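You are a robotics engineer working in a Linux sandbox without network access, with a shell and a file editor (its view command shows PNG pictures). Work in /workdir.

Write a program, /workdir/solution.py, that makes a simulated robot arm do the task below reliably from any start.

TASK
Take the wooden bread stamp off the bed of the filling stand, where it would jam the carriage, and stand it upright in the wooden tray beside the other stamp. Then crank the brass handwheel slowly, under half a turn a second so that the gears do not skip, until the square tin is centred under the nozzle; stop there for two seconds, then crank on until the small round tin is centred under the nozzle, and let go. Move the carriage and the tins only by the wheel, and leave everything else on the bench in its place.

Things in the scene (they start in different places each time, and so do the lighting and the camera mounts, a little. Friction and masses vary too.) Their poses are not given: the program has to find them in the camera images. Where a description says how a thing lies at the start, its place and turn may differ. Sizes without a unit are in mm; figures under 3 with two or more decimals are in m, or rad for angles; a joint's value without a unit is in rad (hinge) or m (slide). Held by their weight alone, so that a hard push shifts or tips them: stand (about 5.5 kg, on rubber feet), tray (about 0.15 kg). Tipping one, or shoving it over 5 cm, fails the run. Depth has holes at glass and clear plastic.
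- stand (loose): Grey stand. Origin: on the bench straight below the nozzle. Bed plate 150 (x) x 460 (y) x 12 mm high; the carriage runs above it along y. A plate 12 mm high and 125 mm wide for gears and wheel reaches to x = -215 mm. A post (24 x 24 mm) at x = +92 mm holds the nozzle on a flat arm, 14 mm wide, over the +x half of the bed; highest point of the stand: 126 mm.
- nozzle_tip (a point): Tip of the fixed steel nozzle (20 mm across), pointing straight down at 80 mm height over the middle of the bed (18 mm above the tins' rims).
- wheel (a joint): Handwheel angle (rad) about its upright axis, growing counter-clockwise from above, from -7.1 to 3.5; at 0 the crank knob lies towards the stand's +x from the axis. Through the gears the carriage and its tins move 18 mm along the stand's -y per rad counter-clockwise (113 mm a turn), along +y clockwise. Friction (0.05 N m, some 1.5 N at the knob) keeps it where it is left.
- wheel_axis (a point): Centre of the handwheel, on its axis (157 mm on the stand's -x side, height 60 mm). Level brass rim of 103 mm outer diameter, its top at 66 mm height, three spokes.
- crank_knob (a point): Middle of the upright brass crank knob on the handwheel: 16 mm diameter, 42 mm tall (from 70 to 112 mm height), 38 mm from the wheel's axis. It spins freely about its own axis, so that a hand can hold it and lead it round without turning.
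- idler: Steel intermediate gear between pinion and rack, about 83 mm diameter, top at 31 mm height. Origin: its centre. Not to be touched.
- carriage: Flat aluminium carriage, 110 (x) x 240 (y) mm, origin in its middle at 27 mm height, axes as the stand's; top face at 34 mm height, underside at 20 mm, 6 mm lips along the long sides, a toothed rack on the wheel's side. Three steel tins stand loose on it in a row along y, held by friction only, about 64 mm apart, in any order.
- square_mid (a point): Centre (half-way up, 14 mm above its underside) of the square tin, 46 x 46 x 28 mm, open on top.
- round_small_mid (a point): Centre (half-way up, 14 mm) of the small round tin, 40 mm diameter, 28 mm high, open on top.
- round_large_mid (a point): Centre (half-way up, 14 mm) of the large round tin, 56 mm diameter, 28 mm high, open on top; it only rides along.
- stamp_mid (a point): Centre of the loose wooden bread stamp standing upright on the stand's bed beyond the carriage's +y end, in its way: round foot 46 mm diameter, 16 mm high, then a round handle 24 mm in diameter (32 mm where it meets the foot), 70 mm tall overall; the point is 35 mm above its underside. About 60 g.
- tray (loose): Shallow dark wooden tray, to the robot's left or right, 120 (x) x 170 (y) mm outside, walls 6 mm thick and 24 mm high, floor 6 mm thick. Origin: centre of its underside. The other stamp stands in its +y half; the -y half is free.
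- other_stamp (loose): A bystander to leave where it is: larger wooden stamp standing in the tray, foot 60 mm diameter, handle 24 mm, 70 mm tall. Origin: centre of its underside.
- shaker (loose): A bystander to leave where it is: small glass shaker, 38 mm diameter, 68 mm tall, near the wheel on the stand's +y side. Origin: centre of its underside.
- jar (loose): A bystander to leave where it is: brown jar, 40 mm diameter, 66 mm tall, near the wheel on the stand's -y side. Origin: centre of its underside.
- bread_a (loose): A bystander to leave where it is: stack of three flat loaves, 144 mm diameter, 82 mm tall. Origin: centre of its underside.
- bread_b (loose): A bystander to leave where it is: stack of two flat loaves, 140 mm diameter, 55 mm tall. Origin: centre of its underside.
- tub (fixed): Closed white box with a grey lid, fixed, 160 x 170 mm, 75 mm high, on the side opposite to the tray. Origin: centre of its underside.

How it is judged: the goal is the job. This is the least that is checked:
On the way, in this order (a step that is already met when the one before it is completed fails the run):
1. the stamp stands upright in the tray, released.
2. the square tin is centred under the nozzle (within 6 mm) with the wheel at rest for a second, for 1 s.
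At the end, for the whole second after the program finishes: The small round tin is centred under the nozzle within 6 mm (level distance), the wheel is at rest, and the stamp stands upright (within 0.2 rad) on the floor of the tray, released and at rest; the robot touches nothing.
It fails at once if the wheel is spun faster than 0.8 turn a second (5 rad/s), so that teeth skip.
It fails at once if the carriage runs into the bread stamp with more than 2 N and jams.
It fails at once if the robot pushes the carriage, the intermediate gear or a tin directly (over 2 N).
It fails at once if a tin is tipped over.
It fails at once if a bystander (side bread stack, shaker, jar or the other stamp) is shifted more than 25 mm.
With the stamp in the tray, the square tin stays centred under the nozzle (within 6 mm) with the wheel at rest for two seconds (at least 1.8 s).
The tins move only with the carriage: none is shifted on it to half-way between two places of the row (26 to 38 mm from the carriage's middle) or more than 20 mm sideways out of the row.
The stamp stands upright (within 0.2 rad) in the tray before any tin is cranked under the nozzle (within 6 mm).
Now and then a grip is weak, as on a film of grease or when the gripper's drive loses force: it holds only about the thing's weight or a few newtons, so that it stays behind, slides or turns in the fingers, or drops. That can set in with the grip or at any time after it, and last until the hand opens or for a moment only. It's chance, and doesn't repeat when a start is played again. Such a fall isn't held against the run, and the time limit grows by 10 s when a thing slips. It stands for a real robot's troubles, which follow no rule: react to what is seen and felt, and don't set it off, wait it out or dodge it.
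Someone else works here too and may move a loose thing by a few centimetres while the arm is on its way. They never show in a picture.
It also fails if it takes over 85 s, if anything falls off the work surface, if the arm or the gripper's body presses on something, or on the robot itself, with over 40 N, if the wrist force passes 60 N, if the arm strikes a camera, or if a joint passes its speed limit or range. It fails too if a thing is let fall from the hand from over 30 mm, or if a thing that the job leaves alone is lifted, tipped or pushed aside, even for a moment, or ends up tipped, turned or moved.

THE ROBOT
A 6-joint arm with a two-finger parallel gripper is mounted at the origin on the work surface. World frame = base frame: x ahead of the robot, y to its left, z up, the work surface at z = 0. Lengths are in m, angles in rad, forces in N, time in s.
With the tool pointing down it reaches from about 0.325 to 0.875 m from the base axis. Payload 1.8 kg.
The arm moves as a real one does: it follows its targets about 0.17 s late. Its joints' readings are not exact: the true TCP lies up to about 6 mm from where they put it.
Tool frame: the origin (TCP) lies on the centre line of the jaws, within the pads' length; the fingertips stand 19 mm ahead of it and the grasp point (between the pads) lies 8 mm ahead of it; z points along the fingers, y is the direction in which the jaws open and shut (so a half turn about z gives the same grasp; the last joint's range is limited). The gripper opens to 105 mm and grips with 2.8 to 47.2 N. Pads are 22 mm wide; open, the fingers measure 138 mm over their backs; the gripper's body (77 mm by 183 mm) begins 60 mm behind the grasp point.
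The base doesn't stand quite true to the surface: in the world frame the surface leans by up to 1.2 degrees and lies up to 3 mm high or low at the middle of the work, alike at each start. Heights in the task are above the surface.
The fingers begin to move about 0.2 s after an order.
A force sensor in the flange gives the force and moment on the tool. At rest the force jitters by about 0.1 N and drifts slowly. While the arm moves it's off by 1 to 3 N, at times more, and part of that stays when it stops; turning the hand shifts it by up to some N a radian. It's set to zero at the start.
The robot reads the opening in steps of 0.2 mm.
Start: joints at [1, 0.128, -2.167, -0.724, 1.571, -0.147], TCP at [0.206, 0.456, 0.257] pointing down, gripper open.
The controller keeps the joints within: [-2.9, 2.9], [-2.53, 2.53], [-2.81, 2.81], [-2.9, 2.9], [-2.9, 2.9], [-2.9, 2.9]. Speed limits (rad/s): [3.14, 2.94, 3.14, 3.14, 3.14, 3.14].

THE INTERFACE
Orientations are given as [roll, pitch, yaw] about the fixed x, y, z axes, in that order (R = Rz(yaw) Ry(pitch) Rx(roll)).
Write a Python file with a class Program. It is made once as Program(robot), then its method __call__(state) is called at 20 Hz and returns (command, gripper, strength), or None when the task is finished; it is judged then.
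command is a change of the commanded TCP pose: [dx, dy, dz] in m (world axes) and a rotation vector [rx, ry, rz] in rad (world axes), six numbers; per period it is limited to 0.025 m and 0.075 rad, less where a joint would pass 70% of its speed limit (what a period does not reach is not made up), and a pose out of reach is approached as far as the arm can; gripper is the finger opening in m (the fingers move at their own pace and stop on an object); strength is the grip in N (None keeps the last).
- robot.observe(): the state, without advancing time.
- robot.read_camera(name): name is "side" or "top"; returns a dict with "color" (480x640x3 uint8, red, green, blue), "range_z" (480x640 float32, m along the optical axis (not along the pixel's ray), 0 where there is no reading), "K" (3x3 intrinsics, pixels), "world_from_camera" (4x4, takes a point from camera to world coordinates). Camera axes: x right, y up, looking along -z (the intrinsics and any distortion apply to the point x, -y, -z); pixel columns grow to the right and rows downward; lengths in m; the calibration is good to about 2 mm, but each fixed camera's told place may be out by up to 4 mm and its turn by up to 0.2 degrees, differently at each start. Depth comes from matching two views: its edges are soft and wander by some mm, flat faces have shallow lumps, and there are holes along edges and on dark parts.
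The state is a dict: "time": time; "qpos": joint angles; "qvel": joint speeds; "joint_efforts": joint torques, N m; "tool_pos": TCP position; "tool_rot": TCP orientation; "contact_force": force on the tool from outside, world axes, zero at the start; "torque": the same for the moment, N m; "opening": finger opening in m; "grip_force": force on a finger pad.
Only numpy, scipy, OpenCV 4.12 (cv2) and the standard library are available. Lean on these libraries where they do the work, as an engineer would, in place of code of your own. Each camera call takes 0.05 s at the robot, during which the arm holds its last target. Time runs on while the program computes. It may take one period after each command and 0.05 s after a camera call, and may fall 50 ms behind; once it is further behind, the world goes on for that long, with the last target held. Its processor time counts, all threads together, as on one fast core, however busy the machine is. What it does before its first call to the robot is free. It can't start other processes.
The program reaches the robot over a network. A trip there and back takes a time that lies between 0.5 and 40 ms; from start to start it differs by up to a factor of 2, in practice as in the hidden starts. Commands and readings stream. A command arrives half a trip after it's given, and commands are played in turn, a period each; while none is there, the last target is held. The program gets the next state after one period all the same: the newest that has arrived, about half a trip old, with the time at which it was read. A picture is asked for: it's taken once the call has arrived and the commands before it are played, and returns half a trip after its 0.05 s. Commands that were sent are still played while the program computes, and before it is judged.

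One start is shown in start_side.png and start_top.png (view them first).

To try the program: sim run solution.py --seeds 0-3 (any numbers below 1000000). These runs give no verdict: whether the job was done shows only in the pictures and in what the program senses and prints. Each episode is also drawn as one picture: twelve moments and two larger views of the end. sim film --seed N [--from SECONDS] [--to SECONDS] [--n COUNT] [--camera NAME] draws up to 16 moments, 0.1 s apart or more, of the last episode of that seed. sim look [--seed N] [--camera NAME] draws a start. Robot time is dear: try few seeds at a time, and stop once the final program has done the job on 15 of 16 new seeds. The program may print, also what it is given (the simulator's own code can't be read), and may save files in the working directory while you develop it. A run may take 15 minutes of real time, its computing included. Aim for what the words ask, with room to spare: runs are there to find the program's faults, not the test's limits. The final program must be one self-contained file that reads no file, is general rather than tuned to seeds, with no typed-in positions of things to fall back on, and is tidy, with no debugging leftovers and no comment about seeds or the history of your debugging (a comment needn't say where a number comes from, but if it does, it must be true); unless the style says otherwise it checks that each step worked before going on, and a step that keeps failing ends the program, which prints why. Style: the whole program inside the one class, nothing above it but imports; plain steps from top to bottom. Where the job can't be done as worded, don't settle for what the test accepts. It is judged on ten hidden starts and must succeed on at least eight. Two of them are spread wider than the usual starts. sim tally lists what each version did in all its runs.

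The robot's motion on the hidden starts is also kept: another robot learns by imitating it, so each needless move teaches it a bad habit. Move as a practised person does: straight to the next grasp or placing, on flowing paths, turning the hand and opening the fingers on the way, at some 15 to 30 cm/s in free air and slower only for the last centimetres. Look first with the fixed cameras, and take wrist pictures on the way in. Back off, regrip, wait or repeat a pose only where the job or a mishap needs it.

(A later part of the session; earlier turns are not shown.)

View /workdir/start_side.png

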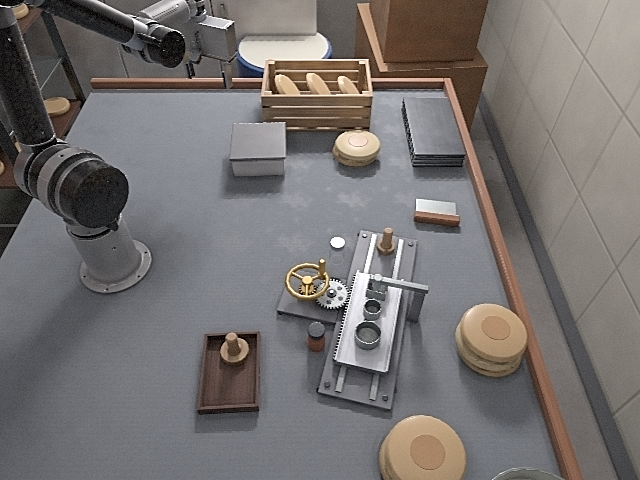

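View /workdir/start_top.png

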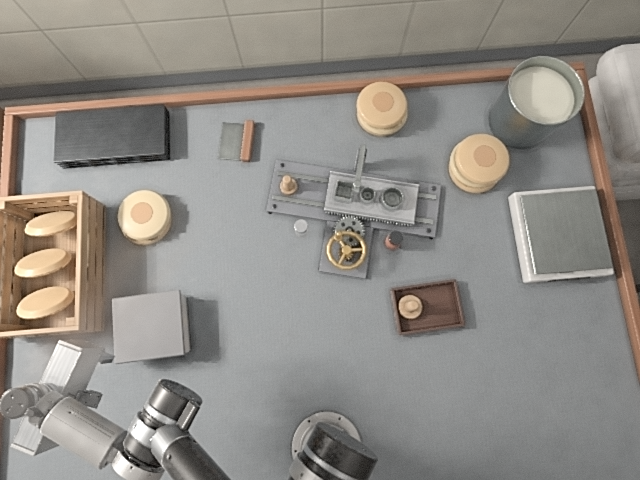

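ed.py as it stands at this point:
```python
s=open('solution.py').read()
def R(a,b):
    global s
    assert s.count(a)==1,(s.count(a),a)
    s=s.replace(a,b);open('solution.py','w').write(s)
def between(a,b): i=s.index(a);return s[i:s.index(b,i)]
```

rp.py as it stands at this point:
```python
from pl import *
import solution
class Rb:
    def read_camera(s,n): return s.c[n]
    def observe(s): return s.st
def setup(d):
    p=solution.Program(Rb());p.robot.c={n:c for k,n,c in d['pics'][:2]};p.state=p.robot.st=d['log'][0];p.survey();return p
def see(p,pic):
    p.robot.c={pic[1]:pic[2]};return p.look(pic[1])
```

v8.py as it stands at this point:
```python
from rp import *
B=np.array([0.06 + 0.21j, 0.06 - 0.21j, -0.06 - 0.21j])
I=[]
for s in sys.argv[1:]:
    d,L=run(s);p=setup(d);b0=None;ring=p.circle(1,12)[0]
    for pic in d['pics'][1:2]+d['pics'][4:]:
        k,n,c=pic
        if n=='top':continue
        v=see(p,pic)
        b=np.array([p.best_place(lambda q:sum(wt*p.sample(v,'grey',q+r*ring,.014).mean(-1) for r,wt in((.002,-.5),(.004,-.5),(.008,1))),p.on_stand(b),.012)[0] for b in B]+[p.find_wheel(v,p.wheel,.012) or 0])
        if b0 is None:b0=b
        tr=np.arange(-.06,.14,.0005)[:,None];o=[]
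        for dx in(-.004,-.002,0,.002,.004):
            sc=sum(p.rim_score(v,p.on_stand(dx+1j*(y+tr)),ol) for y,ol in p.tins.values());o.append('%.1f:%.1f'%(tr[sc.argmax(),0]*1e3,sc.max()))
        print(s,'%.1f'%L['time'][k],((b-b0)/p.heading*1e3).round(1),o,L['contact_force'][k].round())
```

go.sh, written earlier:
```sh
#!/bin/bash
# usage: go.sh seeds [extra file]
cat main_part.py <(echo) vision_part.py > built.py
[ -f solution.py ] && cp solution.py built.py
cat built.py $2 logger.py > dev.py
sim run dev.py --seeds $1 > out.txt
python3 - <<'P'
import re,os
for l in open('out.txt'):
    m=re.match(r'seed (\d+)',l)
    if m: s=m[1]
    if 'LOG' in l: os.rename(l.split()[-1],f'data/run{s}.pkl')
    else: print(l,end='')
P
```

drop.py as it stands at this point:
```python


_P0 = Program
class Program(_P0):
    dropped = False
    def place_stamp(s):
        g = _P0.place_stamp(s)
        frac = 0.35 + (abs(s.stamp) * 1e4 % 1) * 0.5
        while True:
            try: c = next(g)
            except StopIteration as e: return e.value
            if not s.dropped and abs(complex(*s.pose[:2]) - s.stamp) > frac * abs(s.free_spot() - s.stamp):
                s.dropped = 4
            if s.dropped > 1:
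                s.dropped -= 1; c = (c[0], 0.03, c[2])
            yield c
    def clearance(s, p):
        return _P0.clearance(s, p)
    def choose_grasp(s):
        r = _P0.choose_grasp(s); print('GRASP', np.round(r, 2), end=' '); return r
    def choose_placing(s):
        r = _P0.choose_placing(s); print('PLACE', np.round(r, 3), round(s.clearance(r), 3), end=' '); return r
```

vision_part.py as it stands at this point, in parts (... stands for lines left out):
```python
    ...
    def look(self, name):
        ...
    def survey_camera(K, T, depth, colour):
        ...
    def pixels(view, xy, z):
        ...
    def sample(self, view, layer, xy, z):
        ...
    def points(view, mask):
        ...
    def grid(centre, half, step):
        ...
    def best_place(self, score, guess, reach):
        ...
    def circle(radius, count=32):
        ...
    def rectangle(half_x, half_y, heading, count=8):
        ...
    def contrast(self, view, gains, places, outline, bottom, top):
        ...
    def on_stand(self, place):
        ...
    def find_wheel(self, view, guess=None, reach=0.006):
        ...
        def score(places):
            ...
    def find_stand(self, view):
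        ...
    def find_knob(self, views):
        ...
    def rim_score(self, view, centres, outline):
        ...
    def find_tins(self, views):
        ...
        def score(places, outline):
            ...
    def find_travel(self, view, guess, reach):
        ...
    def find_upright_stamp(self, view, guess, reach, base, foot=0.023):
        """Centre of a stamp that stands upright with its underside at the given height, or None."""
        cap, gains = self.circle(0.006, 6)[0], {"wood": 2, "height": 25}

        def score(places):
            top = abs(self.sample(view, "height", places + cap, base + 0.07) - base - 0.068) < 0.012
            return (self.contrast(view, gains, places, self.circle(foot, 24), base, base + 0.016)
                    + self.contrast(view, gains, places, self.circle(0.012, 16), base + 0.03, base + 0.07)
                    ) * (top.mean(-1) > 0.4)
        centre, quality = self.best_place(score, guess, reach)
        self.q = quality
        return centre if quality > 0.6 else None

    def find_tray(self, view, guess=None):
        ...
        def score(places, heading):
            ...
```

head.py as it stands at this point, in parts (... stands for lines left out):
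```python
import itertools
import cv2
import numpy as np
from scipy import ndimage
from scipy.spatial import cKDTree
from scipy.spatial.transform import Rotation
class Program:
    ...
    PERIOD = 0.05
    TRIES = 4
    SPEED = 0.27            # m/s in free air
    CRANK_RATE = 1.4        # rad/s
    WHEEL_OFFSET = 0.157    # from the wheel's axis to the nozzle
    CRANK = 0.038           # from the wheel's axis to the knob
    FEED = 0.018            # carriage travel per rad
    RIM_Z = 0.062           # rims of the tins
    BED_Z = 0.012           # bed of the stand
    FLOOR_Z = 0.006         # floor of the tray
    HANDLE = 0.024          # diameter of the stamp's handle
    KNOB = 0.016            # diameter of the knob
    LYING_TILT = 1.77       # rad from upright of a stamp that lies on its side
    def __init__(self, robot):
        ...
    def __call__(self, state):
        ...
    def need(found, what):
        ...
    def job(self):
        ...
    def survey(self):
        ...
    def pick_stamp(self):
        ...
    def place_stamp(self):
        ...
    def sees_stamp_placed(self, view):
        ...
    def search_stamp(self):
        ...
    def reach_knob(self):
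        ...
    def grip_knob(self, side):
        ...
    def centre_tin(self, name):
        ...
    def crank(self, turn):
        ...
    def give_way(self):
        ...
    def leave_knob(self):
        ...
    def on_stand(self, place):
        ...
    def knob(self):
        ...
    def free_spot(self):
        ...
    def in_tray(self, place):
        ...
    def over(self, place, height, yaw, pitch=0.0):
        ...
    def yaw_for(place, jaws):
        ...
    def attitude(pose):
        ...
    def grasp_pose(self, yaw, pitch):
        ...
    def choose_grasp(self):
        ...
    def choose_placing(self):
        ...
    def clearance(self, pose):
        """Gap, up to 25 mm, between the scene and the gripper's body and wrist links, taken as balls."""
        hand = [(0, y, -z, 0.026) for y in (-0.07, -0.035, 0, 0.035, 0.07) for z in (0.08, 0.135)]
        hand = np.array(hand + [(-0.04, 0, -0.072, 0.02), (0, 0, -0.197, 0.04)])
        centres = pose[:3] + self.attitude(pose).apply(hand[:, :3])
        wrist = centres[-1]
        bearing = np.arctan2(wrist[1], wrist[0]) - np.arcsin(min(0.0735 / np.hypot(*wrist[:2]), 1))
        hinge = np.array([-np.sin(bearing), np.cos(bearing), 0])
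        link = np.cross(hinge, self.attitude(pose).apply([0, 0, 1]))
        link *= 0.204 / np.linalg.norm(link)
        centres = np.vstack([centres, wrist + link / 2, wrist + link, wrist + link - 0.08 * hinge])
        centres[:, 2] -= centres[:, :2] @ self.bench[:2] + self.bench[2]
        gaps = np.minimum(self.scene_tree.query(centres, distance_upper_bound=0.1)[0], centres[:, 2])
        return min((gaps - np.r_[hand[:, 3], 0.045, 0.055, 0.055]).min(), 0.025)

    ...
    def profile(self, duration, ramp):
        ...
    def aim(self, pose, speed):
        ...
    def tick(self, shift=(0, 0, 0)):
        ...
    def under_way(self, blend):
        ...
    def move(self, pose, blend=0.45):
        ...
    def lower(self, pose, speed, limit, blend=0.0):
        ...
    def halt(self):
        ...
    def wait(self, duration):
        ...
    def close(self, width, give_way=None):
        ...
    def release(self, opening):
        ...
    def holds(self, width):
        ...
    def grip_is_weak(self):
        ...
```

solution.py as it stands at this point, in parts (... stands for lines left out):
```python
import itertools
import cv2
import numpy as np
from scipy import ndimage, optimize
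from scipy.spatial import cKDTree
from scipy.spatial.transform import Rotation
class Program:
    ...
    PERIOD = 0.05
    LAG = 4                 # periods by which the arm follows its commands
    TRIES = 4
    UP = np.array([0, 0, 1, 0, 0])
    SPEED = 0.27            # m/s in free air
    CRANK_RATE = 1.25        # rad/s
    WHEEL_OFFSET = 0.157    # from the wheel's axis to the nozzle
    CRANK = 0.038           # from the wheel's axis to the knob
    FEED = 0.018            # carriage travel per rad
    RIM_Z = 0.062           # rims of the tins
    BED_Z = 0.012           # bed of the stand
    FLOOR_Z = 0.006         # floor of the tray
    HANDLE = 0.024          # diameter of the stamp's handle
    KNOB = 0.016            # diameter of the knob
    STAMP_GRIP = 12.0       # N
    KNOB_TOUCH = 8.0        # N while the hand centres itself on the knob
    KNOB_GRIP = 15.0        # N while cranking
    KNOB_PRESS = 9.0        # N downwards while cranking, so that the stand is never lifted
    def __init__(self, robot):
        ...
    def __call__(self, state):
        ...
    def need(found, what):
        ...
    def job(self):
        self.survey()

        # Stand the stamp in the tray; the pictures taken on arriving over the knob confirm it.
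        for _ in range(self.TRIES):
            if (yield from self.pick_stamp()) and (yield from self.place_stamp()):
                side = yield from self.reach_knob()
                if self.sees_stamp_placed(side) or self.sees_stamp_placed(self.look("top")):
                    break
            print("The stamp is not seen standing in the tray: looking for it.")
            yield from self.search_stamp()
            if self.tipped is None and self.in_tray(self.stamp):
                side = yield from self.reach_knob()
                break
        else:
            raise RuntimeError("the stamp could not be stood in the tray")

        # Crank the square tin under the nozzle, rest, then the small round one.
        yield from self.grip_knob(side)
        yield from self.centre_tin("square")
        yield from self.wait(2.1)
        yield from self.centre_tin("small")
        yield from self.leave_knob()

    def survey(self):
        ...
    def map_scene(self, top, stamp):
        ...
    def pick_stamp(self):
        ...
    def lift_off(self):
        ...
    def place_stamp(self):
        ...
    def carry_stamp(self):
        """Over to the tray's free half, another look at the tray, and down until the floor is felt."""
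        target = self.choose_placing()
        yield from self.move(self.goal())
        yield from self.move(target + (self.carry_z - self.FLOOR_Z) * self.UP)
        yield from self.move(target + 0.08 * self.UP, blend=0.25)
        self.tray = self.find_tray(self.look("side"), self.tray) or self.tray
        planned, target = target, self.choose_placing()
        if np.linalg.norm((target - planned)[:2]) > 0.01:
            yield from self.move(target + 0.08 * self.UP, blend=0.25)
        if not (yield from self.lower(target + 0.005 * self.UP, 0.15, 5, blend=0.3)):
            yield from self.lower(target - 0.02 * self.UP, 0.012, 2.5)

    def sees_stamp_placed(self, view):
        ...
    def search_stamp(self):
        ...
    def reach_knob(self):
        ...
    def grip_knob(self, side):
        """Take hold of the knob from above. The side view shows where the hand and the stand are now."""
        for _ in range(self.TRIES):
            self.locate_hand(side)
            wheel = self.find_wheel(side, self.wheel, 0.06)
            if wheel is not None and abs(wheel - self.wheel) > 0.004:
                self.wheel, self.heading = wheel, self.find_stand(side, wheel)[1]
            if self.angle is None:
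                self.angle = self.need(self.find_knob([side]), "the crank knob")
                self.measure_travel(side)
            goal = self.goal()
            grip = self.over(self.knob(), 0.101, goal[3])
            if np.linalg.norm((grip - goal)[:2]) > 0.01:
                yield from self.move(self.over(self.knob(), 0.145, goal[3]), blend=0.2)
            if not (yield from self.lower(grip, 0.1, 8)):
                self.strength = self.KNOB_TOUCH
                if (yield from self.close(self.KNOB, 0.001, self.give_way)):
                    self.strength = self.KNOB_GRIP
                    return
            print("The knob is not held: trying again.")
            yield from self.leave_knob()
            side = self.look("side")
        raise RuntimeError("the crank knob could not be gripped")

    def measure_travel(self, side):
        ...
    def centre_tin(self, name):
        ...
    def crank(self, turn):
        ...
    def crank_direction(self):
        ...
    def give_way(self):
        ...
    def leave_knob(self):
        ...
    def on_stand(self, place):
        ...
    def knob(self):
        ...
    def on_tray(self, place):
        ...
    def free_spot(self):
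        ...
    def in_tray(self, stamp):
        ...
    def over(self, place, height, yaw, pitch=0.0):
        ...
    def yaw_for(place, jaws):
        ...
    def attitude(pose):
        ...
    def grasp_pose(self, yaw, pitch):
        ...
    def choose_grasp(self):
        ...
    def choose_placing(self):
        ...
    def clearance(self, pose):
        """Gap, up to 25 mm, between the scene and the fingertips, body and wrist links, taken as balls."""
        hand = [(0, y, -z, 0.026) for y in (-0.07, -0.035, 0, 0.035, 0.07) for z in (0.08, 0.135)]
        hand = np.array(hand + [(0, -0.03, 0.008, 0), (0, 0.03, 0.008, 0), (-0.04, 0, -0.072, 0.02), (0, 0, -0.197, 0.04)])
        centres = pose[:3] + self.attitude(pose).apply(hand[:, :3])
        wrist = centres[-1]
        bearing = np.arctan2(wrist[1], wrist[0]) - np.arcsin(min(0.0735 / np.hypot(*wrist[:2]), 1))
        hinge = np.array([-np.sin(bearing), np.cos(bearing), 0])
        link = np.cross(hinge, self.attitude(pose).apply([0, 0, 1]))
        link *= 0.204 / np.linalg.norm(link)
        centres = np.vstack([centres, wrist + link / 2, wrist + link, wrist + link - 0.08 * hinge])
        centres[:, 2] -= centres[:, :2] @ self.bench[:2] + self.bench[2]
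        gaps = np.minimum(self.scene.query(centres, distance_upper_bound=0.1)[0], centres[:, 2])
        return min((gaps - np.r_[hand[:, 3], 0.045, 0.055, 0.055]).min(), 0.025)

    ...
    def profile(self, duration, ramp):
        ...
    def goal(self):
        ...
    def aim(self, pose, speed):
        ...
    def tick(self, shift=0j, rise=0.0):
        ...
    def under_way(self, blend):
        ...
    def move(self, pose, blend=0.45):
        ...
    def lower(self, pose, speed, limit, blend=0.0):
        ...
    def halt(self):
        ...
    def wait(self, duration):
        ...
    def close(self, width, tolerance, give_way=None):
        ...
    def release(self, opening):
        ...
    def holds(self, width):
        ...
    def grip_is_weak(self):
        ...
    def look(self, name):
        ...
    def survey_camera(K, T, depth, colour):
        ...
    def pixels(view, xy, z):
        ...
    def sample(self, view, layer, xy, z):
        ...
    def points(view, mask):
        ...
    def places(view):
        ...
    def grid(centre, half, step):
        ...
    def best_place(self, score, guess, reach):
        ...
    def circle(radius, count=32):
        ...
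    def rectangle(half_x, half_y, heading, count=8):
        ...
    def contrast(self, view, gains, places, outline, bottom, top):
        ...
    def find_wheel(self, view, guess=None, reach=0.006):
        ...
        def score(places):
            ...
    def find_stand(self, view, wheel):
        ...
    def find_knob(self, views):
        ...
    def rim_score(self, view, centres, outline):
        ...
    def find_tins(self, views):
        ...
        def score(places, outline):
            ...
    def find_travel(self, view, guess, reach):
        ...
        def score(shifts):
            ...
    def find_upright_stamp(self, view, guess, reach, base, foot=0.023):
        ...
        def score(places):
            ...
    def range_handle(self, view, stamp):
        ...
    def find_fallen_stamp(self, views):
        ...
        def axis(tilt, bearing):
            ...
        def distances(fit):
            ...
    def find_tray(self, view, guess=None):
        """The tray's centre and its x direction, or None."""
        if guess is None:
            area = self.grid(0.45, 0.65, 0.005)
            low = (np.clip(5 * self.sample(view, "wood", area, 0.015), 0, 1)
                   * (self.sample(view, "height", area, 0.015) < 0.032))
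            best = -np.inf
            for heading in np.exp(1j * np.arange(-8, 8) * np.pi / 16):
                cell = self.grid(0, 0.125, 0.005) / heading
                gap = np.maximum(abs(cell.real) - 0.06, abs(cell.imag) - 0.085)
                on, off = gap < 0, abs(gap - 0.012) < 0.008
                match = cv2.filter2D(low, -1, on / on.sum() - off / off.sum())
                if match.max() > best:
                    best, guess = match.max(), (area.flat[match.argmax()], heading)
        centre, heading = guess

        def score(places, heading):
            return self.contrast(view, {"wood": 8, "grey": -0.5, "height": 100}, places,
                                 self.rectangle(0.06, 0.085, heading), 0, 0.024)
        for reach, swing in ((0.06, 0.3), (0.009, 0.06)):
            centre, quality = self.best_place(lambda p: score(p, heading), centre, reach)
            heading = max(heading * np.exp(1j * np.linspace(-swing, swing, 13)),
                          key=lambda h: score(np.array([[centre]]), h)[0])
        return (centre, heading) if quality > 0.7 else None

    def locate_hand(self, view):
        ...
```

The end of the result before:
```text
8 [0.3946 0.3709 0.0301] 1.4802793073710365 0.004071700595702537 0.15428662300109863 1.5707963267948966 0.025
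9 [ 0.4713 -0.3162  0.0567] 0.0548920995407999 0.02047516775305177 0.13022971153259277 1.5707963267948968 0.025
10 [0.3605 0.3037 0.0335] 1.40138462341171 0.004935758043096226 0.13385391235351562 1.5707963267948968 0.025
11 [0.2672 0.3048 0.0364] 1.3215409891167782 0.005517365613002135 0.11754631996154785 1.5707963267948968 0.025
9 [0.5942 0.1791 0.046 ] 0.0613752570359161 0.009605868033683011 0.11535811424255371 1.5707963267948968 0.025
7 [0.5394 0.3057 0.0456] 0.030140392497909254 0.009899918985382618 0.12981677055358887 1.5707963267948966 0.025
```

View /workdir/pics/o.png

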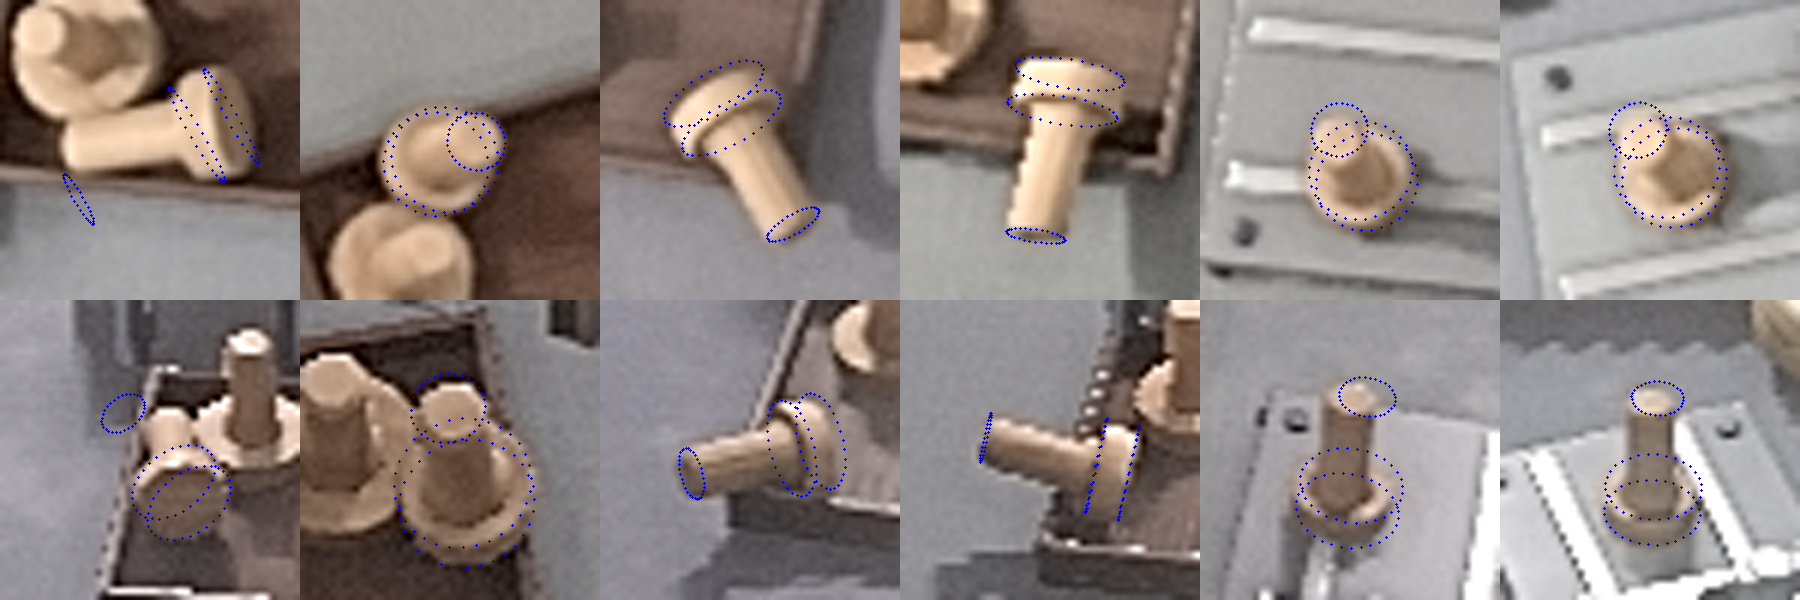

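```bash
cd /workdir; python3 - <<'E'
from ed import R
R('if self.tipped is None and self.in_tray(self.stamp):','if self.tipped is None and self.stamp_base < 2 * self.FLOOR_Z and self.in_tray(self.stamp):')
E
cat > moved.py <<'E'


_P0 = Program
class Program(_P0):
    def survey(s):
        _P0.survey(s); u = np.exp(1j * abs(s.stamp) * 1e4)
        s.stamp += .04 * u; s.tray = (s.tray[0] + .04 * u ** 2, s.tray[1] * np.exp(.2j))
        s.wheel += .03 * u ** 3; s.heading *= np.exp(.08j)
E
sed -i 's/frac = 0.35 + (abs(s.stamp) \* 1e4 % 1) \* 0.5/frac = 0.03 + (abs(s.stamp) * 1e4 % 1) * 0.45/' drop.py
./go.sh 12-13 moved.py; ./go.sh 14-17 drop.py
```

```text
seed 12: ran (27.45 s, 0.21 s of it while the program computed)
  peaks (forces smoothed over 0.04 s; joint_speed as a share of its limit): {'wrist_N': 31.03, 'joint_speed': 0.27}
  printed:
    [0.0 wheel (505.5 -18.0)] [0.0 wheel (501.0 -17.0)] [0.0 knob -0.3116] [0.0 tins {'square': '-0.0935', 'small': '-0.0375', 'large': '0.0320'}] [0.0 travel 0.0021] [0.0 tray (391.5 -256.5) (969.8 243.9)] [0.0 upright_stamp (387.0 -216.0)] [0.0 upright_stamp (671.1 116.6)] [2.9 locate_hand (-3.2 -1.2)] [2.9 upright_stamp (665.7 113.8)] [7.5 tray (383.9 -257.0) (944.0 330.0)] [11.6 upright_stamp (399.2 -292.5)] [11.6 locate_hand (-0.7 -2.9)] [11.6 wheel (502.4 -17.6)] [18.5 travel 0.0929] [19.2 travel 0.0943] [24.8 travel 0.0413] 
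seed 13: ran (25.42 s, 0.2 s of it while the program computed)
  peaks (forces smoothed over 0.04 s; joint_speed as a share of its limit): {'wrist_N': 31.55, 'joint_speed': 0.26}
  printed:
    [0.0 wheel (512.0 -52.5)] [0.0 wheel (506.5 -53.0)] [0.0 knob -0.8566] [0.0 tins {'square': '-0.0330', 'small': '-0.1035', 'large': '0.0350'}] [0.0 travel 0.0041] [0.0 tray (321.0 -380.0) (957.5 288.5)] [0.0 upright_stamp (311.0 -340.0)] [0.0 upright_stamp (678.3 110.9)] [3.0 locate_hand (-1.1 -5.2)] [3.0 upright_stamp (673.2 108.9)] [8.5 tray None] [12.6 upright_stamp (314.7 -443.1)] [12.6 locate_hand (-0.0 -2.6)] [12.6 wheel (508.0 -53.7)] [16.8 travel 0.0352] [22.9 travel 0.1082] 
seed 12 drawn, picture: /workdir/pics/film_36_12.png
seed 13 drawn, picture: /workdir/pics/film_36_13.png
2 run
seed 14: ran (35.8 s, 0.5 s of it while the program computed)
  peaks (forces smoothed over 0.04 s; joint_speed as a share of its limit): {'wrist_N': 32.61, 'joint_speed': 0.58}
  printed:
    [0.0 wheel (473.0 -18.5)] [0.0 wheel (474.0 -20.5)] [0.0 knob 0.2834] [0.0 tins {'square': '-0.0925', 'small': '-0.0315', 'large': '0.0310'}] [0.0 travel 0.0029] [0.0 tray (425.0 316.5) (959.3 -282.5)] [0.0 upright_stamp (446.0 361.5)] [0.0 upright_stamp (607.8 169.2)] GRASP [1.74 0.  ] [2.5 locate_hand (2.2 -1.2)] [2.5 upright_stamp (605.8 166.2)] PLACE [0.413 0.283 0.06  1.284 0.   ] 0.025 The stamp is not seen standing in the tray: looking for it.
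    [5.8 upright_stamp None] [8.1 tray (424.0 317.5) (959.3 -282.5)] [8.1 fallen_stamp [0.47369471 0.23257206 0.03074505] [-0.93058368  0.24673877  0.27043298]] [8.6 tray (425.5 317.0) (956.4 -292.0)] [8.6 fallen_stamp [0.47400162 0.2323922  0.03121881] [-0.89923893  0.3141303   0.30445279]] GRASP [-0.34 -0.7 ] PLACE [ 0.425  0.28   0.065 -0.3    0.561] 0.025 [16.1 tray (422.0 314.0) (956.4 -292.0)] PLACE [ 0.422  0.277  0.065 -0.3    0.561] 0.025 [21.0 upright_stamp None] [21.0 upright_stamp (417.5 283.1)] [21.0 locate_hand (-3.4 -1.5)] [21.0 wheel (472.8 -20.3)] [27.5 travel 0.0946] [33.2 travel 0.0321] 
seed 15: ran (40.36 s, 0.95 s of it while the program computed)
  peaks (forces smoothed over 0.04 s; joint_speed as a share of its limit): {'wrist_N': 23.96, 'joint_speed': 0.37}
  printed:
    [0.0 wheel (451.5 -59.5)] [0.0 wheel (452.0 -56.0)] [0.0 knob 0.1484] [0.0 tins {'square': '-0.0925', 'small': '-0.0330', 'large': '0.0255'}] [0.0 travel 0.0070] [0.0 tray (313.0 -342.5) (980.8 195.1)] [0.0 upright_stamp (316.0 -307.0)] [0.0 upright_stamp (633.6 104.2)] GRASP [1.51 0.  ] [2.7 locate_hand (-2.5 -0.1)] [2.7 upright_stamp (630.6 102.2)] PLACE [ 0.323 -0.378  0.057  1.603  0.   ] 0.025 The stamp is not seen standing in the tray: looking for it.
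    [6.6 upright_stamp None] [8.7 tray (313.0 -342.5) (982.7 185.3)] [8.7 fallen_stamp [ 0.50696195 -0.15129548  0.03990575] [-0.47809891  0.07504516  0.87509408]] [9.2 tray (313.5 -343.0) (982.7 185.3)] [9.2 fallen_stamp [ 0.50651852 -0.15091728  0.03984813] [-0.47749568  0.06602239  0.87615005]] GRASP [-0.14 -0.5 ] PLACE [ 0.336 -0.38   0.063 -0.15   0.003] 0.025 [15.7 tray (306.5 -346.0) (989.3 145.8)] PLACE [ 0.327 -0.383  0.063 -0.15   0.003] 0.025 The stamp is not seen standing in the tray: looking for it.
    [17.4 upright_stamp None] [19.7 tray (313.5 -343.0) (982.7 185.3)] [19.7 fallen_stamp [ 0.36320664 -0.35803563  0.03553712] [0.95820952 0.18169464 0.22095604]] [20.2 tray (313.5 -343.5) (980.8 195.1)] [20.2 fallen_stamp [ 0.36367069 -0.35887014  0.03448018] [0.96149828 0.19089429 0.19768771]] GRASP [0.2 0.9] PLACE [ 0.31  -0.381  0.063  0.15  -0.472] 0.025 [27.6 tray (307.0 -346.0) (989.3 145.8)] PLACE [ 0.302 -0.383  0.063  0.15  -0.472] 0.025 [32.4 upright_stamp (301.7 -377.1)] [32.4 locate_hand (-3.6 -0.2)] [32.4 wheel (450.0 -58.2)] [39.0 travel None] Stopped: cannot find the tins.
    
seed 16: ran (33.42 s, 0.55 s of it while the program computed)
  peaks (forces smoothed over 0.04 s; joint_speed as a share of its limit): {'wrist_N': 30.29, 'joint_speed': 0.42}
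  printed:
    [0.0 wheel (461.5 -126.5)] [0.0 wheel (465.0 -124.5)] [0.0 knob 0.2484] [0.0 tins {'square': '-0.0345', 'small': '0.0370', 'large': '-0.0935'}] [0.0 travel 0.0011] [0.0 tray (400.5 -364.0) (996.0 -89.9)] [0.0 upright_stamp (413.0 -323.0)] [0.0 upright_stamp (558.6 64.4)] GRASP [1.79 0.  ] [2.7 locate_hand (0.2 -6.1)] [2.7 upright_stamp (555.1 63.4)] PLACE [ 0.397 -0.394  0.058  1.481  0.   ] 0.025 The stamp is not seen standing in the tray: looking for it.
    [6.0 upright_stamp None] [8.2 tray (400.0 -364.5) (996.0 -89.9)] [8.2 fallen_stamp [0.51975838 0.03060675 0.0276495 ] [-0.14885995  0.96013046 -0.2366225 ]] [8.7 tray (400.0 -363.0) (996.0 -89.9)] [8.7 fallen_stamp [0.51943217 0.02941897 0.02819695] [-0.17564136  0.95043938 -0.25654455]] GRASP [1.75 0.9 ] PLACE [ 0.392 -0.405  0.061  1.2   -0.93 ] 0.025 [16.7 tray (399.5 -366.5) (999.2 -40.0)] PLACE [ 0.393 -0.408  0.061  1.2   -0.93 ] 0.025 [21.1 upright_stamp (396.1 -398.0)] [21.1 locate_hand (-3.3 -7.1)] [21.1 wheel (463.0 -125.0)] [24.8 travel 0.0346] [30.8 travel -0.0348] 
seed 17: ran (36.83 s, 1.54 s of it while the program computed)
  peaks (forces smoothed over 0.04 s; joint_speed as a share of its limit): {'wrist_N': 44.55, 'joint_speed': 0.52}
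  printed:
    [0.0 wheel (460.0 -43.5)] [0.0 wheel (463.5 -45.5)] [0.0 knob -0.6116] [0.0 tins {'square': '0.0350', 'small': '-0.0345', 'large': '-0.0965'}] [0.0 travel 0.0026] [0.0 tray (319.0 385.0) (976.7 214.7)] [0.0 upright_stamp (325.0 429.0)] [0.0 upright_stamp (681.8 32.0)] GRASP [1.13 0.  ] [3.0 locate_hand (-3.0 1.8)] [3.0 upright_stamp (680.3 33.0)] PLACE [0.33  0.348 0.061 1.787 0.   ] 0.025 The stamp is not seen standing in the tray: looking for it.
    [6.2 upright_stamp None] [8.7 tray (319.0 384.5) (980.8 195.1)] [8.7 fallen_stamp [0.55380029 0.09558543 0.01462973] [-0.90197438  0.37813419 -0.20846284]] [9.1 tray (318.5 385.0) (980.8 195.1)] [9.1 fallen_stamp [0.55318894 0.09227236 0.01485199] [-0.93474866  0.28957331 -0.20589377]] [9.6 tray (318.5 385.0) (980.8 195.1)] [9.6 fallen_stamp [0.55483464 0.09386229 0.01485787] [-0.93477608  0.28978118 -0.20547639]] GRASP [-0.3 -0.6] The stamp is not seen standing in the tray: looking for it.
    [13.1 upright_stamp None] [16.6 tray (320.5 384.0) (980.8 195.1)] [16.6 fallen_stamp [0.5529564  0.09248459 0.01551312] [-0.93397815  0.28588137 -0.21437504]] [17.1 tray (319.0 385.5) (980.8 195.1)] [17.1 fallen_stamp [0.55387001 0.09423584 0.01571314] [-0.93380963  0.28368536 -0.21799584]] GRASP [-0.29 -0.6 ] The stamp is not seen standing in the tray: looking for it.
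    [22.0 upright_stamp None] [25.5 tray (320.5 385.0) (987.8 155.7)] [25.5 fallen_stamp [0.55597086 0.09247006 0.01629524] [-0.93492576  0.2786569  -0.21969105]] [26.0 tray (320.5 384.0) (987.8 155.7)] [26.0 fallen_stamp [0.55239433 0.09102513 0.01541363] [-0.94757473  0.25302812 -0.19513814]] [26.5 tray (322.5 387.0) (987.8 155.7)] [26.5 fallen_stamp [0.55411915 0.09218127 0.0157966 ] [-0.94123342  0.27119008 -0.20133451]] GRASP [-0.28 -0.6 ] The stamp is not seen standing in the tray: looking for it.
    [31.3 upright_stamp None] [34.8 tray (320.5 385.0) (986.2 165.6)] [34.8 fallen_stamp [0.55339419 0.09318875 0.01481129] [-0.94011962  0.28359585 -0.18907275]] [35.2 tray (320.5 385.5) (982.7 185.3)] [35.2 fallen_stamp [0.55451867 0.09257986 0.01651792] [-0.95193225  0.23598813 -0.19528082]] Stopped: the stamp could not be stood in the tray.
    
seed 14 drawn, picture: /workdir/pics/film_40_14.png
seed 15 drawn, picture: /workdir/pics/film_40_15.png
seed 16 drawn, picture: /workdir/pics/film_40_16.png
seed 17 drawn, picture: /workdir/pics/film_40_17.png
4 run
```

```bash
cd /workdir; cat > v15.py <<'E'
from rp import *
ims=[]
for s,n,t,P in(('13','side',8.5,(.32,-.38)),('12','side',7.5,(.39,-.26)),('15','side',15.7,(.32,-.35)),('15','side',17.4,(.32,-.35)),('15','top',0,(.58,-.05)),('15','side',0,(.58,-.05)),('15','top',19.7,(.58,-.05)),('15','side',39,(.58,0)),('17','top',9,(.55,.09)),('17','side',13.1,(.55,.09)),('15','top',9,(.5,-.15)),('15','side',9,(.5,-.15))):
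    d,L=run(s);k,n,c=min((x for x in d['pics'] if x[1]==n),key=lambda x:abs(L['time'][x[0]]-t))
    u,v=proj(c,np.array([*P,.04]));ims.append(cv2.resize(cv2.getRectSubPix(c['color'][...,::-1].copy(),(150,150),(u,v)),(450,450),interpolation=cv2.INTER_CUBIC))
cv2.imwrite('pics/o.png',np.vstack([np.hstack(ims[i:i+4]) for i in(0,4,8)]))
for s,a,b in(('17',11.5,12.8),('15',15.5,17)):
  d,L=run(s);t=L['time']
  for k in np.flatnonzero((t>a)&(t<b))[::2]: print('%.2f'%t[k],(L['tool_pos'][k]*1e3).round(),L['contact_force'][k].round(1),round(L['opening'][k]*1e3,1),L['grip_force'][k].round(1))
E
python3 v15.py; python3 v8.py 15 | tail -3
```

View /workdir/pics/o.png

```text
11.52 [535.  76. 160.] [ 2.5 -0.5  1.6] 44.2 0.0
11.62 [540.  87. 151.] [ 2.1 -1.6  1.6] 42.2 0.0
11.72 [543.  92. 142.] [ 3.  -2.   1.8] 42.0 0.0
11.82 [543.  93. 131.] [ 3.8 -1.7  1.7] 42.0 0.0
11.92 [543.  93. 121.] [ 3.7 -1.2  1.5] 42.0 0.0
12.02 [543.  93. 110.] [ 2.9 -2.1  2.3] 42.0 0.0
12.12 [542.  94.  99.] [ 4.  -2.3  1.7] 42.0 0.0
12.22 [542.  94.  88.] [ 2.6 -2.1  1.8] 42.0 0.0
12.32 [543.  93.  82.] [-2.7  0.8 35. ] 42.0 15.4
12.42 [544.  93.  81.] [-4.2  1.1 41.8] 42.0 18.6
12.52 [544.  94.  83.] [ 0.2 -1.4 16. ] 42.0 6.7
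12.62 [544.  94.  83.] [ 2.1 -0.7  5.2] 45.8 1.9
12.72 [542.  94.  87.] [ 2.9 -1.3  0.8] 49.4 0.0
15.52 [ 369. -327.  162.] [ 1. -2. -0.] 20.7 11.8
15.62 [ 355. -346.  159.] [ 1.3 -2.  -0.3] 20.7 11.8
15.78 [ 341. -368.  157.] [ 0.6 -2.6 -0.3] 20.7 11.8
15.88 [ 337. -375.  152.] [ 1.2 -2.1 -0.3] 20.7 11.8
15.97 [ 335. -376.  145.] [ 1.6 -3.3  0.6] 20.7 11.8
16.07 [ 335. -378.  139.] [ 1.1 -2.1 -0.3] 20.7 11.8
16.18 [ 336. -381.  133.] [ 1.4 -2.4 -0.3] 20.7 11.8
16.27 [ 336. -384.  124.] [ 1.6 -2.5  0. ] 20.7 11.8
16.38 [ 334. -385.  110.] [ 1.6 -2.4 -0.5] 20.7 11.8
16.48 [ 333. -385.   96.] [ 2.2 -2.2 -0.5] 20.7 11.8
16.57 [ 331. -385.   84.] [ 1.2 -2.7 -1.1] 20.7 11.8
16.68 [ 331. -387.   77.] [ 4.8 -0.3 19.3] 18.9 11.1
16.77 [ 331. -387.   76.] [ 2.2 -3.1  3.7] 17.7 10.3
16.88 [ 329. -385.   77.] [ 1.8 -3.  -0.7] 17.7 10.1
16.98 [ 328. -384.   81.] [ 1.1 -3.4 -0.1] 17.7 10.0
15 27.6 [-1.5+0.4j  1. +0.1j  0. +0.j  -0.5-0.5j] ['-6.0:0.6', '-6.0:0.9', '-8.0:0.8', '-8.0:0.6', '-46.5:0.5'] [ 1. -1.  1.]
15 32.4 [-1.5+0.4j  1. +0.1j  1.1-1.4j -0.5-0.j ] ['-7.5:0.7', '-8.5:0.9', '-10.5:0.8', '-8.5:0.7', '-48.5:0.5'] [0. 1. 0.]
15 39.0 [-1.5+0.4j  1. +0.1j  1.1-1.4j -1.4-1.6j] ['-13.0:0.8', '86.5:0.9', '90.5:1.3', '90.5:1.0', '-12.5:1.0'] [-3. -1.  8.]
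```

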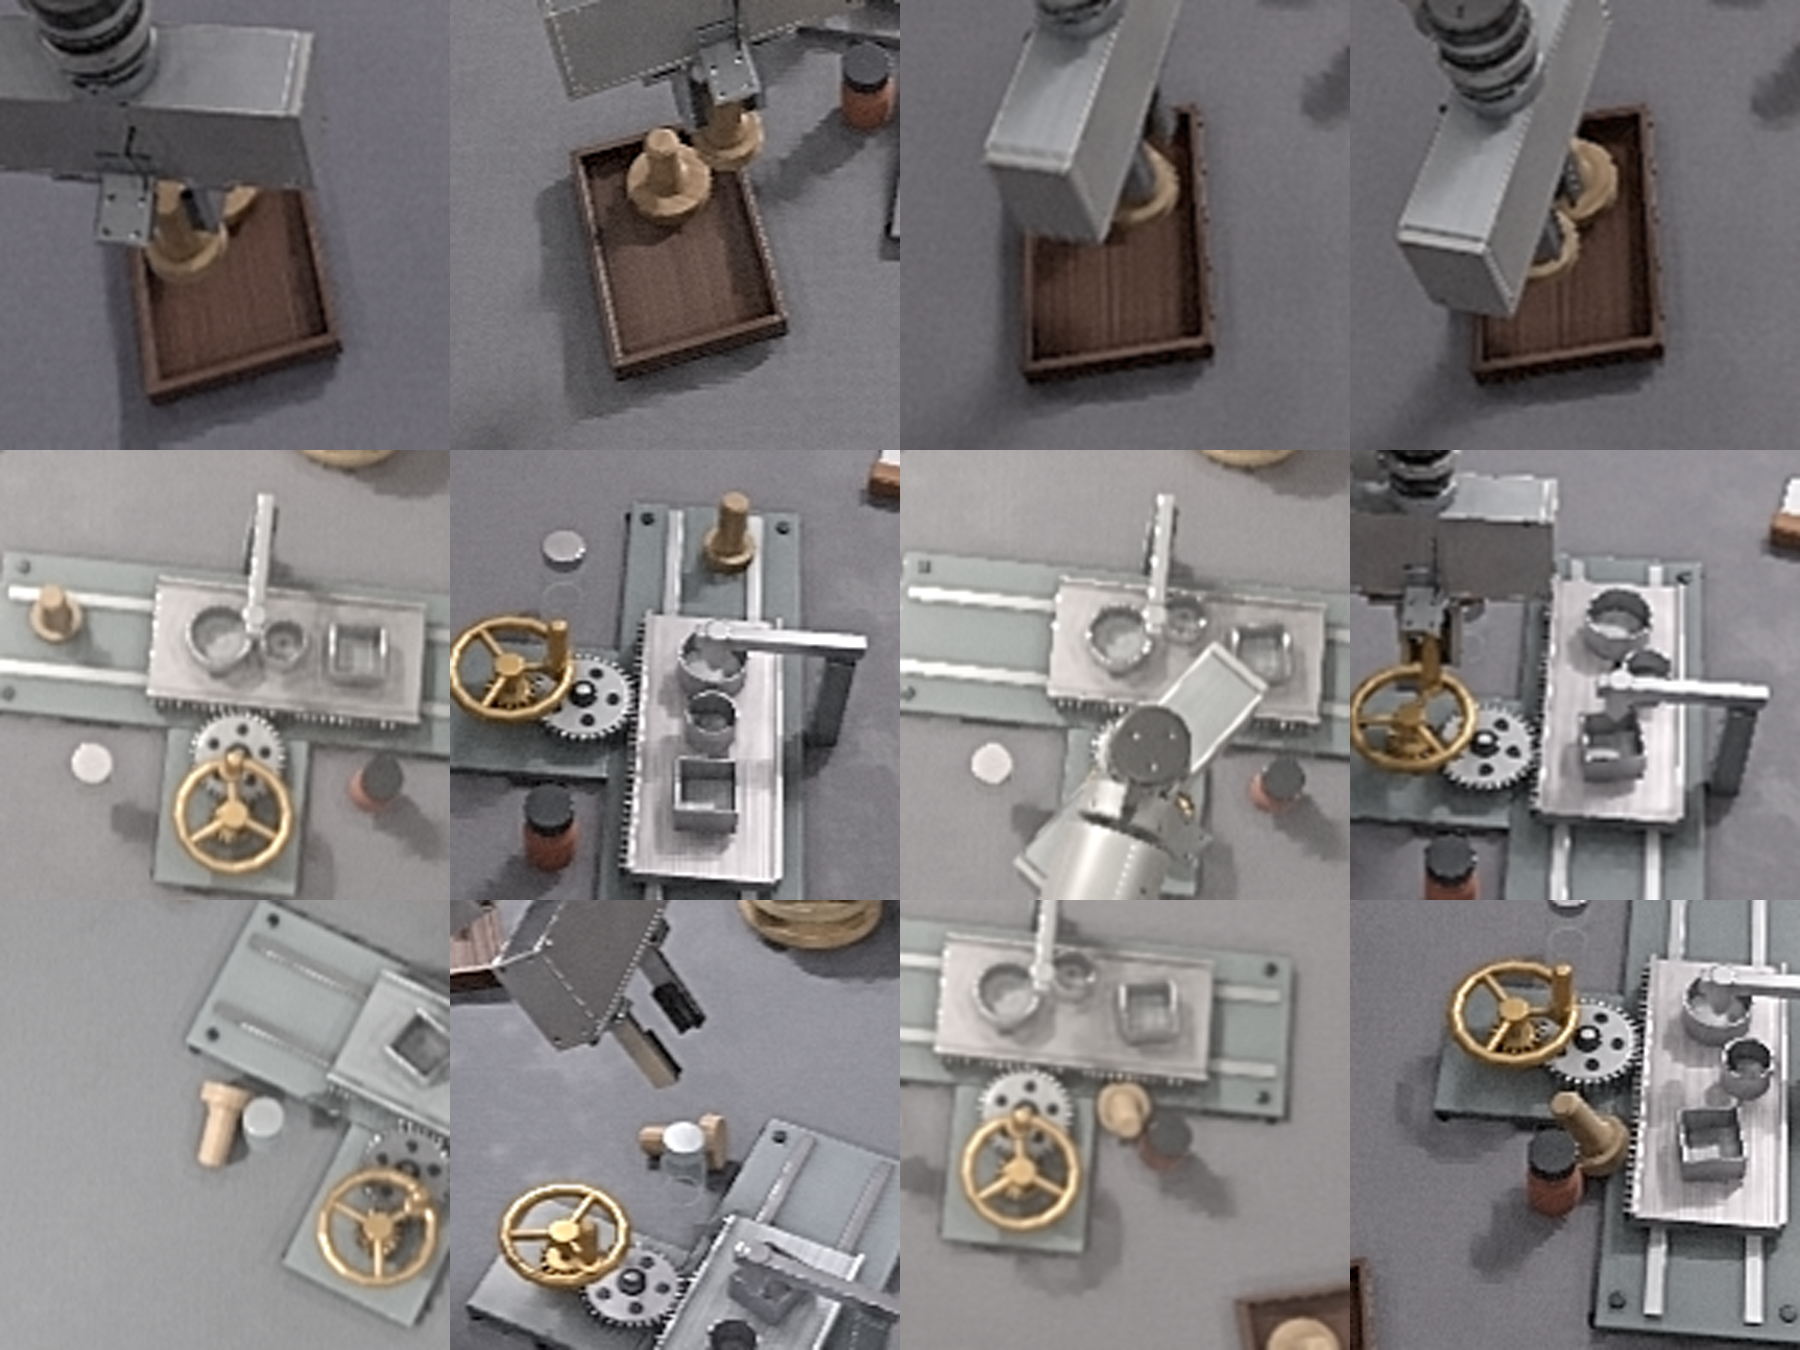

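```bash
cd /workdir; python3 - <<'E'
import ed
from ed import R,between
R(between('        for reach, swing in','        return (centre, heading) if'),'''        places = self.grid(centre, 0.056, 0.004).reshape(-1, 1)
        headings = heading * np.exp(1j * np.linspace(-0.3, 0.3, 7))
        scores = np.array([score(places, heading) for heading in headings])
        centre, heading = places[scores.max(0).argmax()], headings[scores.max(1).argmax()]
        centre, quality, heading = max(((*self.best_place(lambda p: score(p, h), centre[0], 0), h)
                                        for h in heading * np.exp(1j * np.linspace(-0.05, 0.05, 5))),
                                       key=lambda fit: fit[1])
''')
R('quality > 0.7','quality > 0.6')
R(between('        self.tray = self.find_tray(self.look("side")','        if not (yield from self.lower(target + 0.005'),'''        tray = self.find_tray(self.look("side"), self.tray) or self.find_tray(self.look("top"), self.tray)
        if abs(self.need(tray, "the tray")[0] - self.tray[0]) > 0.008 or abs(tray[1] - self.tray[1]) > 0.15:
            self.tray = tray
            target = self.choose_placing()
            yield from self.move(target + 0.08 * self.UP, blend=0.25)
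''')
R('''self.find_stand(side, wheel)[1]
''','''self.find_stand(side, wheel)[1]
                if self.angle is not None:
                    self.travel_zero = self.need(self.find_travel(side, 0, 0.01), "the tins")
''')
R('hand + [(0, -0.03, 0.008, 0), (0, 0.03, 0.008, 0), (-0.04,','hand + [(-0.04,')
R('''        centres = np.vstack([centres, wrist + link / 2, wrist + link, wrist + link - 0.08 * hinge])
''','''        tips = pose[:3] + self.attitude(pose).apply([[0, -0.028, 0.008], [0, 0.028, 0.008]])
        descent = np.vstack([tips + [0, 0, z] for z in np.arange(0.005, 0.1, 0.005)])
        centres = np.vstack([centres, wrist + link / 2, wrist + link, wrist + link - 0.08 * hinge, descent])
        radii = np.r_[hand[:, 3], 0.045, 0.055, 0.055, np.full(len(descent), 0.006)]
''')
R('(gaps - np.r_[hand[:, 3], 0.045, 0.055, 0.055])','(gaps - radii)')
R("between the scene and the fingertips, body and wrist links, taken as balls","from the scene to the hand, the wrist links and the fingers' way down")
R('''            print("The stamp is not seen standing in the tray: looking for it.")''','''            print("The stamp did not get into the tray: looking for it.")''')
E
cat > v16.py <<'E'
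from rp import *
import time
rng=np.random.default_rng(0)
for s in [0,1,2,3,4,5,6,7,12,13]:
    d,L=run(s);p=setup(d)
    pic=[x for x in d['pics'] if abs(L['opening'][x[0]]-.0235)<.001][0];v=see(p,pic);o=[];t=time.process_time()
    for _ in range(8):
        r=p.find_tray(v,(p.tray[0]+rng.uniform(.02,.05)*np.exp(1j*rng.uniform(0,7)),p.tray[1]*np.exp(1j*rng.uniform(-.3,.3))));o.append(abs(r[0]-p.tray[0])*1e3 if r else -1)
    print(s,np.round(o),round((time.process_time()-t)/8,3))
E
OMP_NUM_THREADS=1 python3 v16.py
cat > check.py <<'E'


_P0 = Program
class Program(_P0):
    def job(s):
        yield from _P0.job(s)
        yield from s.move(s.pose + 0.06 * s.UP)
        yield from s.move(np.array([.206, .456, .257, 1.147, 0]), blend=0)
        yield from s.wait(.3)
        top = s.look('top'); w0 = s.wheel
        s.wheel, s.heading = s.find_stand(top, s.find_wheel(top))
        o = {n: s.best_place(lambda p: s.rim_score(top, s.on_stand(p), ol), 1j * (y + s.travel), .009)[0] for n, (y, ol) in s.tins.items()}
        print('\nCHECK small', np.round(o['small'] * 1e3, 1), 'square x', np.round(o['square'].real * 1e3, 1), 'stand moved', np.round((s.wheel - w0) * 1e3, 1))
E
./go.sh 18-21 check.py
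```

```text
0 [2. 3. 2. 2. 3. 3. 2. 2.] 0.012
1 [4. 6. 5. 6. 5. 4. 3. 3.] 0.014
2 [4. 2. 3. 2. 2. 4. 4. 4.] 0.013
3 [2. 2. 1. 2. 1. 2. 2. 1.] 0.015
4 [6. 7. 6. 4. 6. 6. 6. 6.] 0.014
5 [5. 5. 6. 5. 6. 7. 5. 5.] 0.014
6 [2. 4. 2. 2. 3. 3. 4. 2.] 0.014
7 [1. 2. 3. 0. 2. 3. 2. 2.] 0.014
12 [4. 4. 5. 5. 4. 5. 5. 5.] 0.011
13 [2. 3. 2. 3. 2. 3. 3. 3.] 0.012
seed 18: ran (32.36 s, 0.28 s of it while the program computed)
  peaks (forces smoothed over 0.04 s; joint_speed as a share of its limit): {'wrist_N': 33.18, 'joint_speed': 0.27}
  printed:
    [0.0 wheel (533.5 11.0)] [0.0 wheel (532.5 17.0)] [0.0 knob 0.9384] [0.0 tins {'square': '-0.0935', 'small': '0.0370', 'large': '-0.0330'}] [0.0 travel 0.0011] [0.0 tray (348.5 -296.5) (975.6 -219.5)] [0.0 upright_stamp (371.5 -260.0)] [0.0 upright_stamp (663.1 196.1)] [2.7 locate_hand (1.5 -1.0)] [2.7 upright_stamp (660.1 191.6)] [7.4 tray (346.5 -297.0) (975.6 -219.5)] [11.5 upright_stamp (336.1 -329.1)] [11.5 locate_hand (3.0 -0.6)] [11.5 wheel (532.8 13.5)] [17.9 travel 0.0943] [26.7 travel -0.0356] [30.9 wheel (533.5 15.0)] 
    CHECK small (2+0.3j) square x 0.5 stand moved (0.2+0j)
    
seed 19: ran (31.27 s, 0.32 s of it while the program computed)
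  peaks (forces smoothed over 0.04 s; joint_speed as a share of its limit): {'wrist_N': 31.86, 'joint_speed': 0.29}
  printed:
    [0.0 wheel (474.5 121.0)] [0.0 wheel (473.0 116.5)] [0.0 knob -0.4166] [0.0 tins {'square': '-0.0935', 'small': '0.0335', 'large': '-0.0275'}] [0.0 travel -0.0057] [0.0 tray (354.5 328.0) (1000.0 0.0)] [0.0 upright_stamp (343.5 367.5)] [0.0 upright_stamp (656.9 221.4)] [2.7 locate_hand (0.8 0.9)] [2.7 upright_stamp (655.9 218.9)] [6.1 tray (354.0 327.5) (998.8 -50.0)] [9.5 upright_stamp None] [9.5 upright_stamp (358.0 293.0)] [9.5 locate_hand (-0.7 1.2)] [9.5 wheel (475.2 117.8)] [15.8 travel 0.0937] [17.1 travel 0.0912] [17.8 travel 0.0876] [26.0 travel -0.0379] [29.8 wheel (474.0 119.5)] 
    CHECK small (-0.5-5.2j) square x 0.0 stand moved (-0.2+0.3j)
    
seed 20: ran (26.36 s, 0.29 s of it while the program computed)
  peaks (forces smoothed over 0.04 s; joint_speed as a share of its limit): {'wrist_N': 29.25, 'joint_speed': 0.31}
  printed:
    [0.0 wheel (444.0 44.5)] [0.0 wheel (445.5 45.5)] [0.0 knob -0.2066] [0.0 tins {'square': '0.0275', 'small': '-0.0305', 'large': '-0.0985'}] [0.0 travel 0.0013] [0.0 tray (357.5 -340.0) (999.7 -25.0)] [0.0 upright_stamp (355.5 -301.5)] [0.0 upright_stamp (612.5 247.7)] [2.4 locate_hand (1.9 -4.3)] [2.4 upright_stamp (610.0 241.2)] [7.5 tray (356.0 -340.5) (999.7 -25.0)] [11.9 upright_stamp (355.1 -378.0)] [11.9 locate_hand (-1.1 -4.7)] [11.9 wheel (443.5 43.8)] [15.3 travel -0.0253] [20.7 travel 0.0315] [24.9 wheel (445.0 46.5)] 
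    CHECK small (2+0.3j) square x -0.5 stand moved (-0.5+0.8j)
    
seed 21: ran (24.69 s, 0.31 s of it while the program computed)
  peaks (forces smoothed over 0.04 s; joint_speed as a share of its limit): {'wrist_N': 38.21, 'joint_speed': 0.34}
  printed:
    [0.0 wheel (461.0 22.5)] [0.0 wheel (455.5 12.5)] [0.0 knob 0.2334] [0.0 tins {'square': '-0.0345', 'small': '0.0390', 'large': '-0.1075'}] [0.0 travel -0.0005] [0.0 tray (387.0 349.0) (999.7 -25.0)] [0.0 upright_stamp (378.0 398.0)] [0.0 upright_stamp (534.3 223.1)] [2.2 locate_hand (3.4 -1.7)] [2.2 upright_stamp (531.3 223.1)] [5.2 tray (387.0 346.5) (999.7 -25.0)] [8.9 upright_stamp None] [8.9 upright_stamp (386.6 319.5)] [8.9 locate_hand (2.8 -1.0)] [8.9 wheel (457.0 17.8)] [12.8 travel 0.0362] [19.2 travel -0.0404] [23.3 wheel (458.0 17.0)] 
    CHECK small (2.5-1.9j) square x 1.0 stand moved (-0.5+0.3j)
    
seed 18 drawn, picture: /workdir/pics/film_44_18.png
seed 19 drawn, picture: /workdir/pics/film_44_19.png
seed 20 drawn, picture: /workdir/pics/film_44_20.png
seed 21 drawn, picture: /workdir/pics/film_44_21.png
4 run
```

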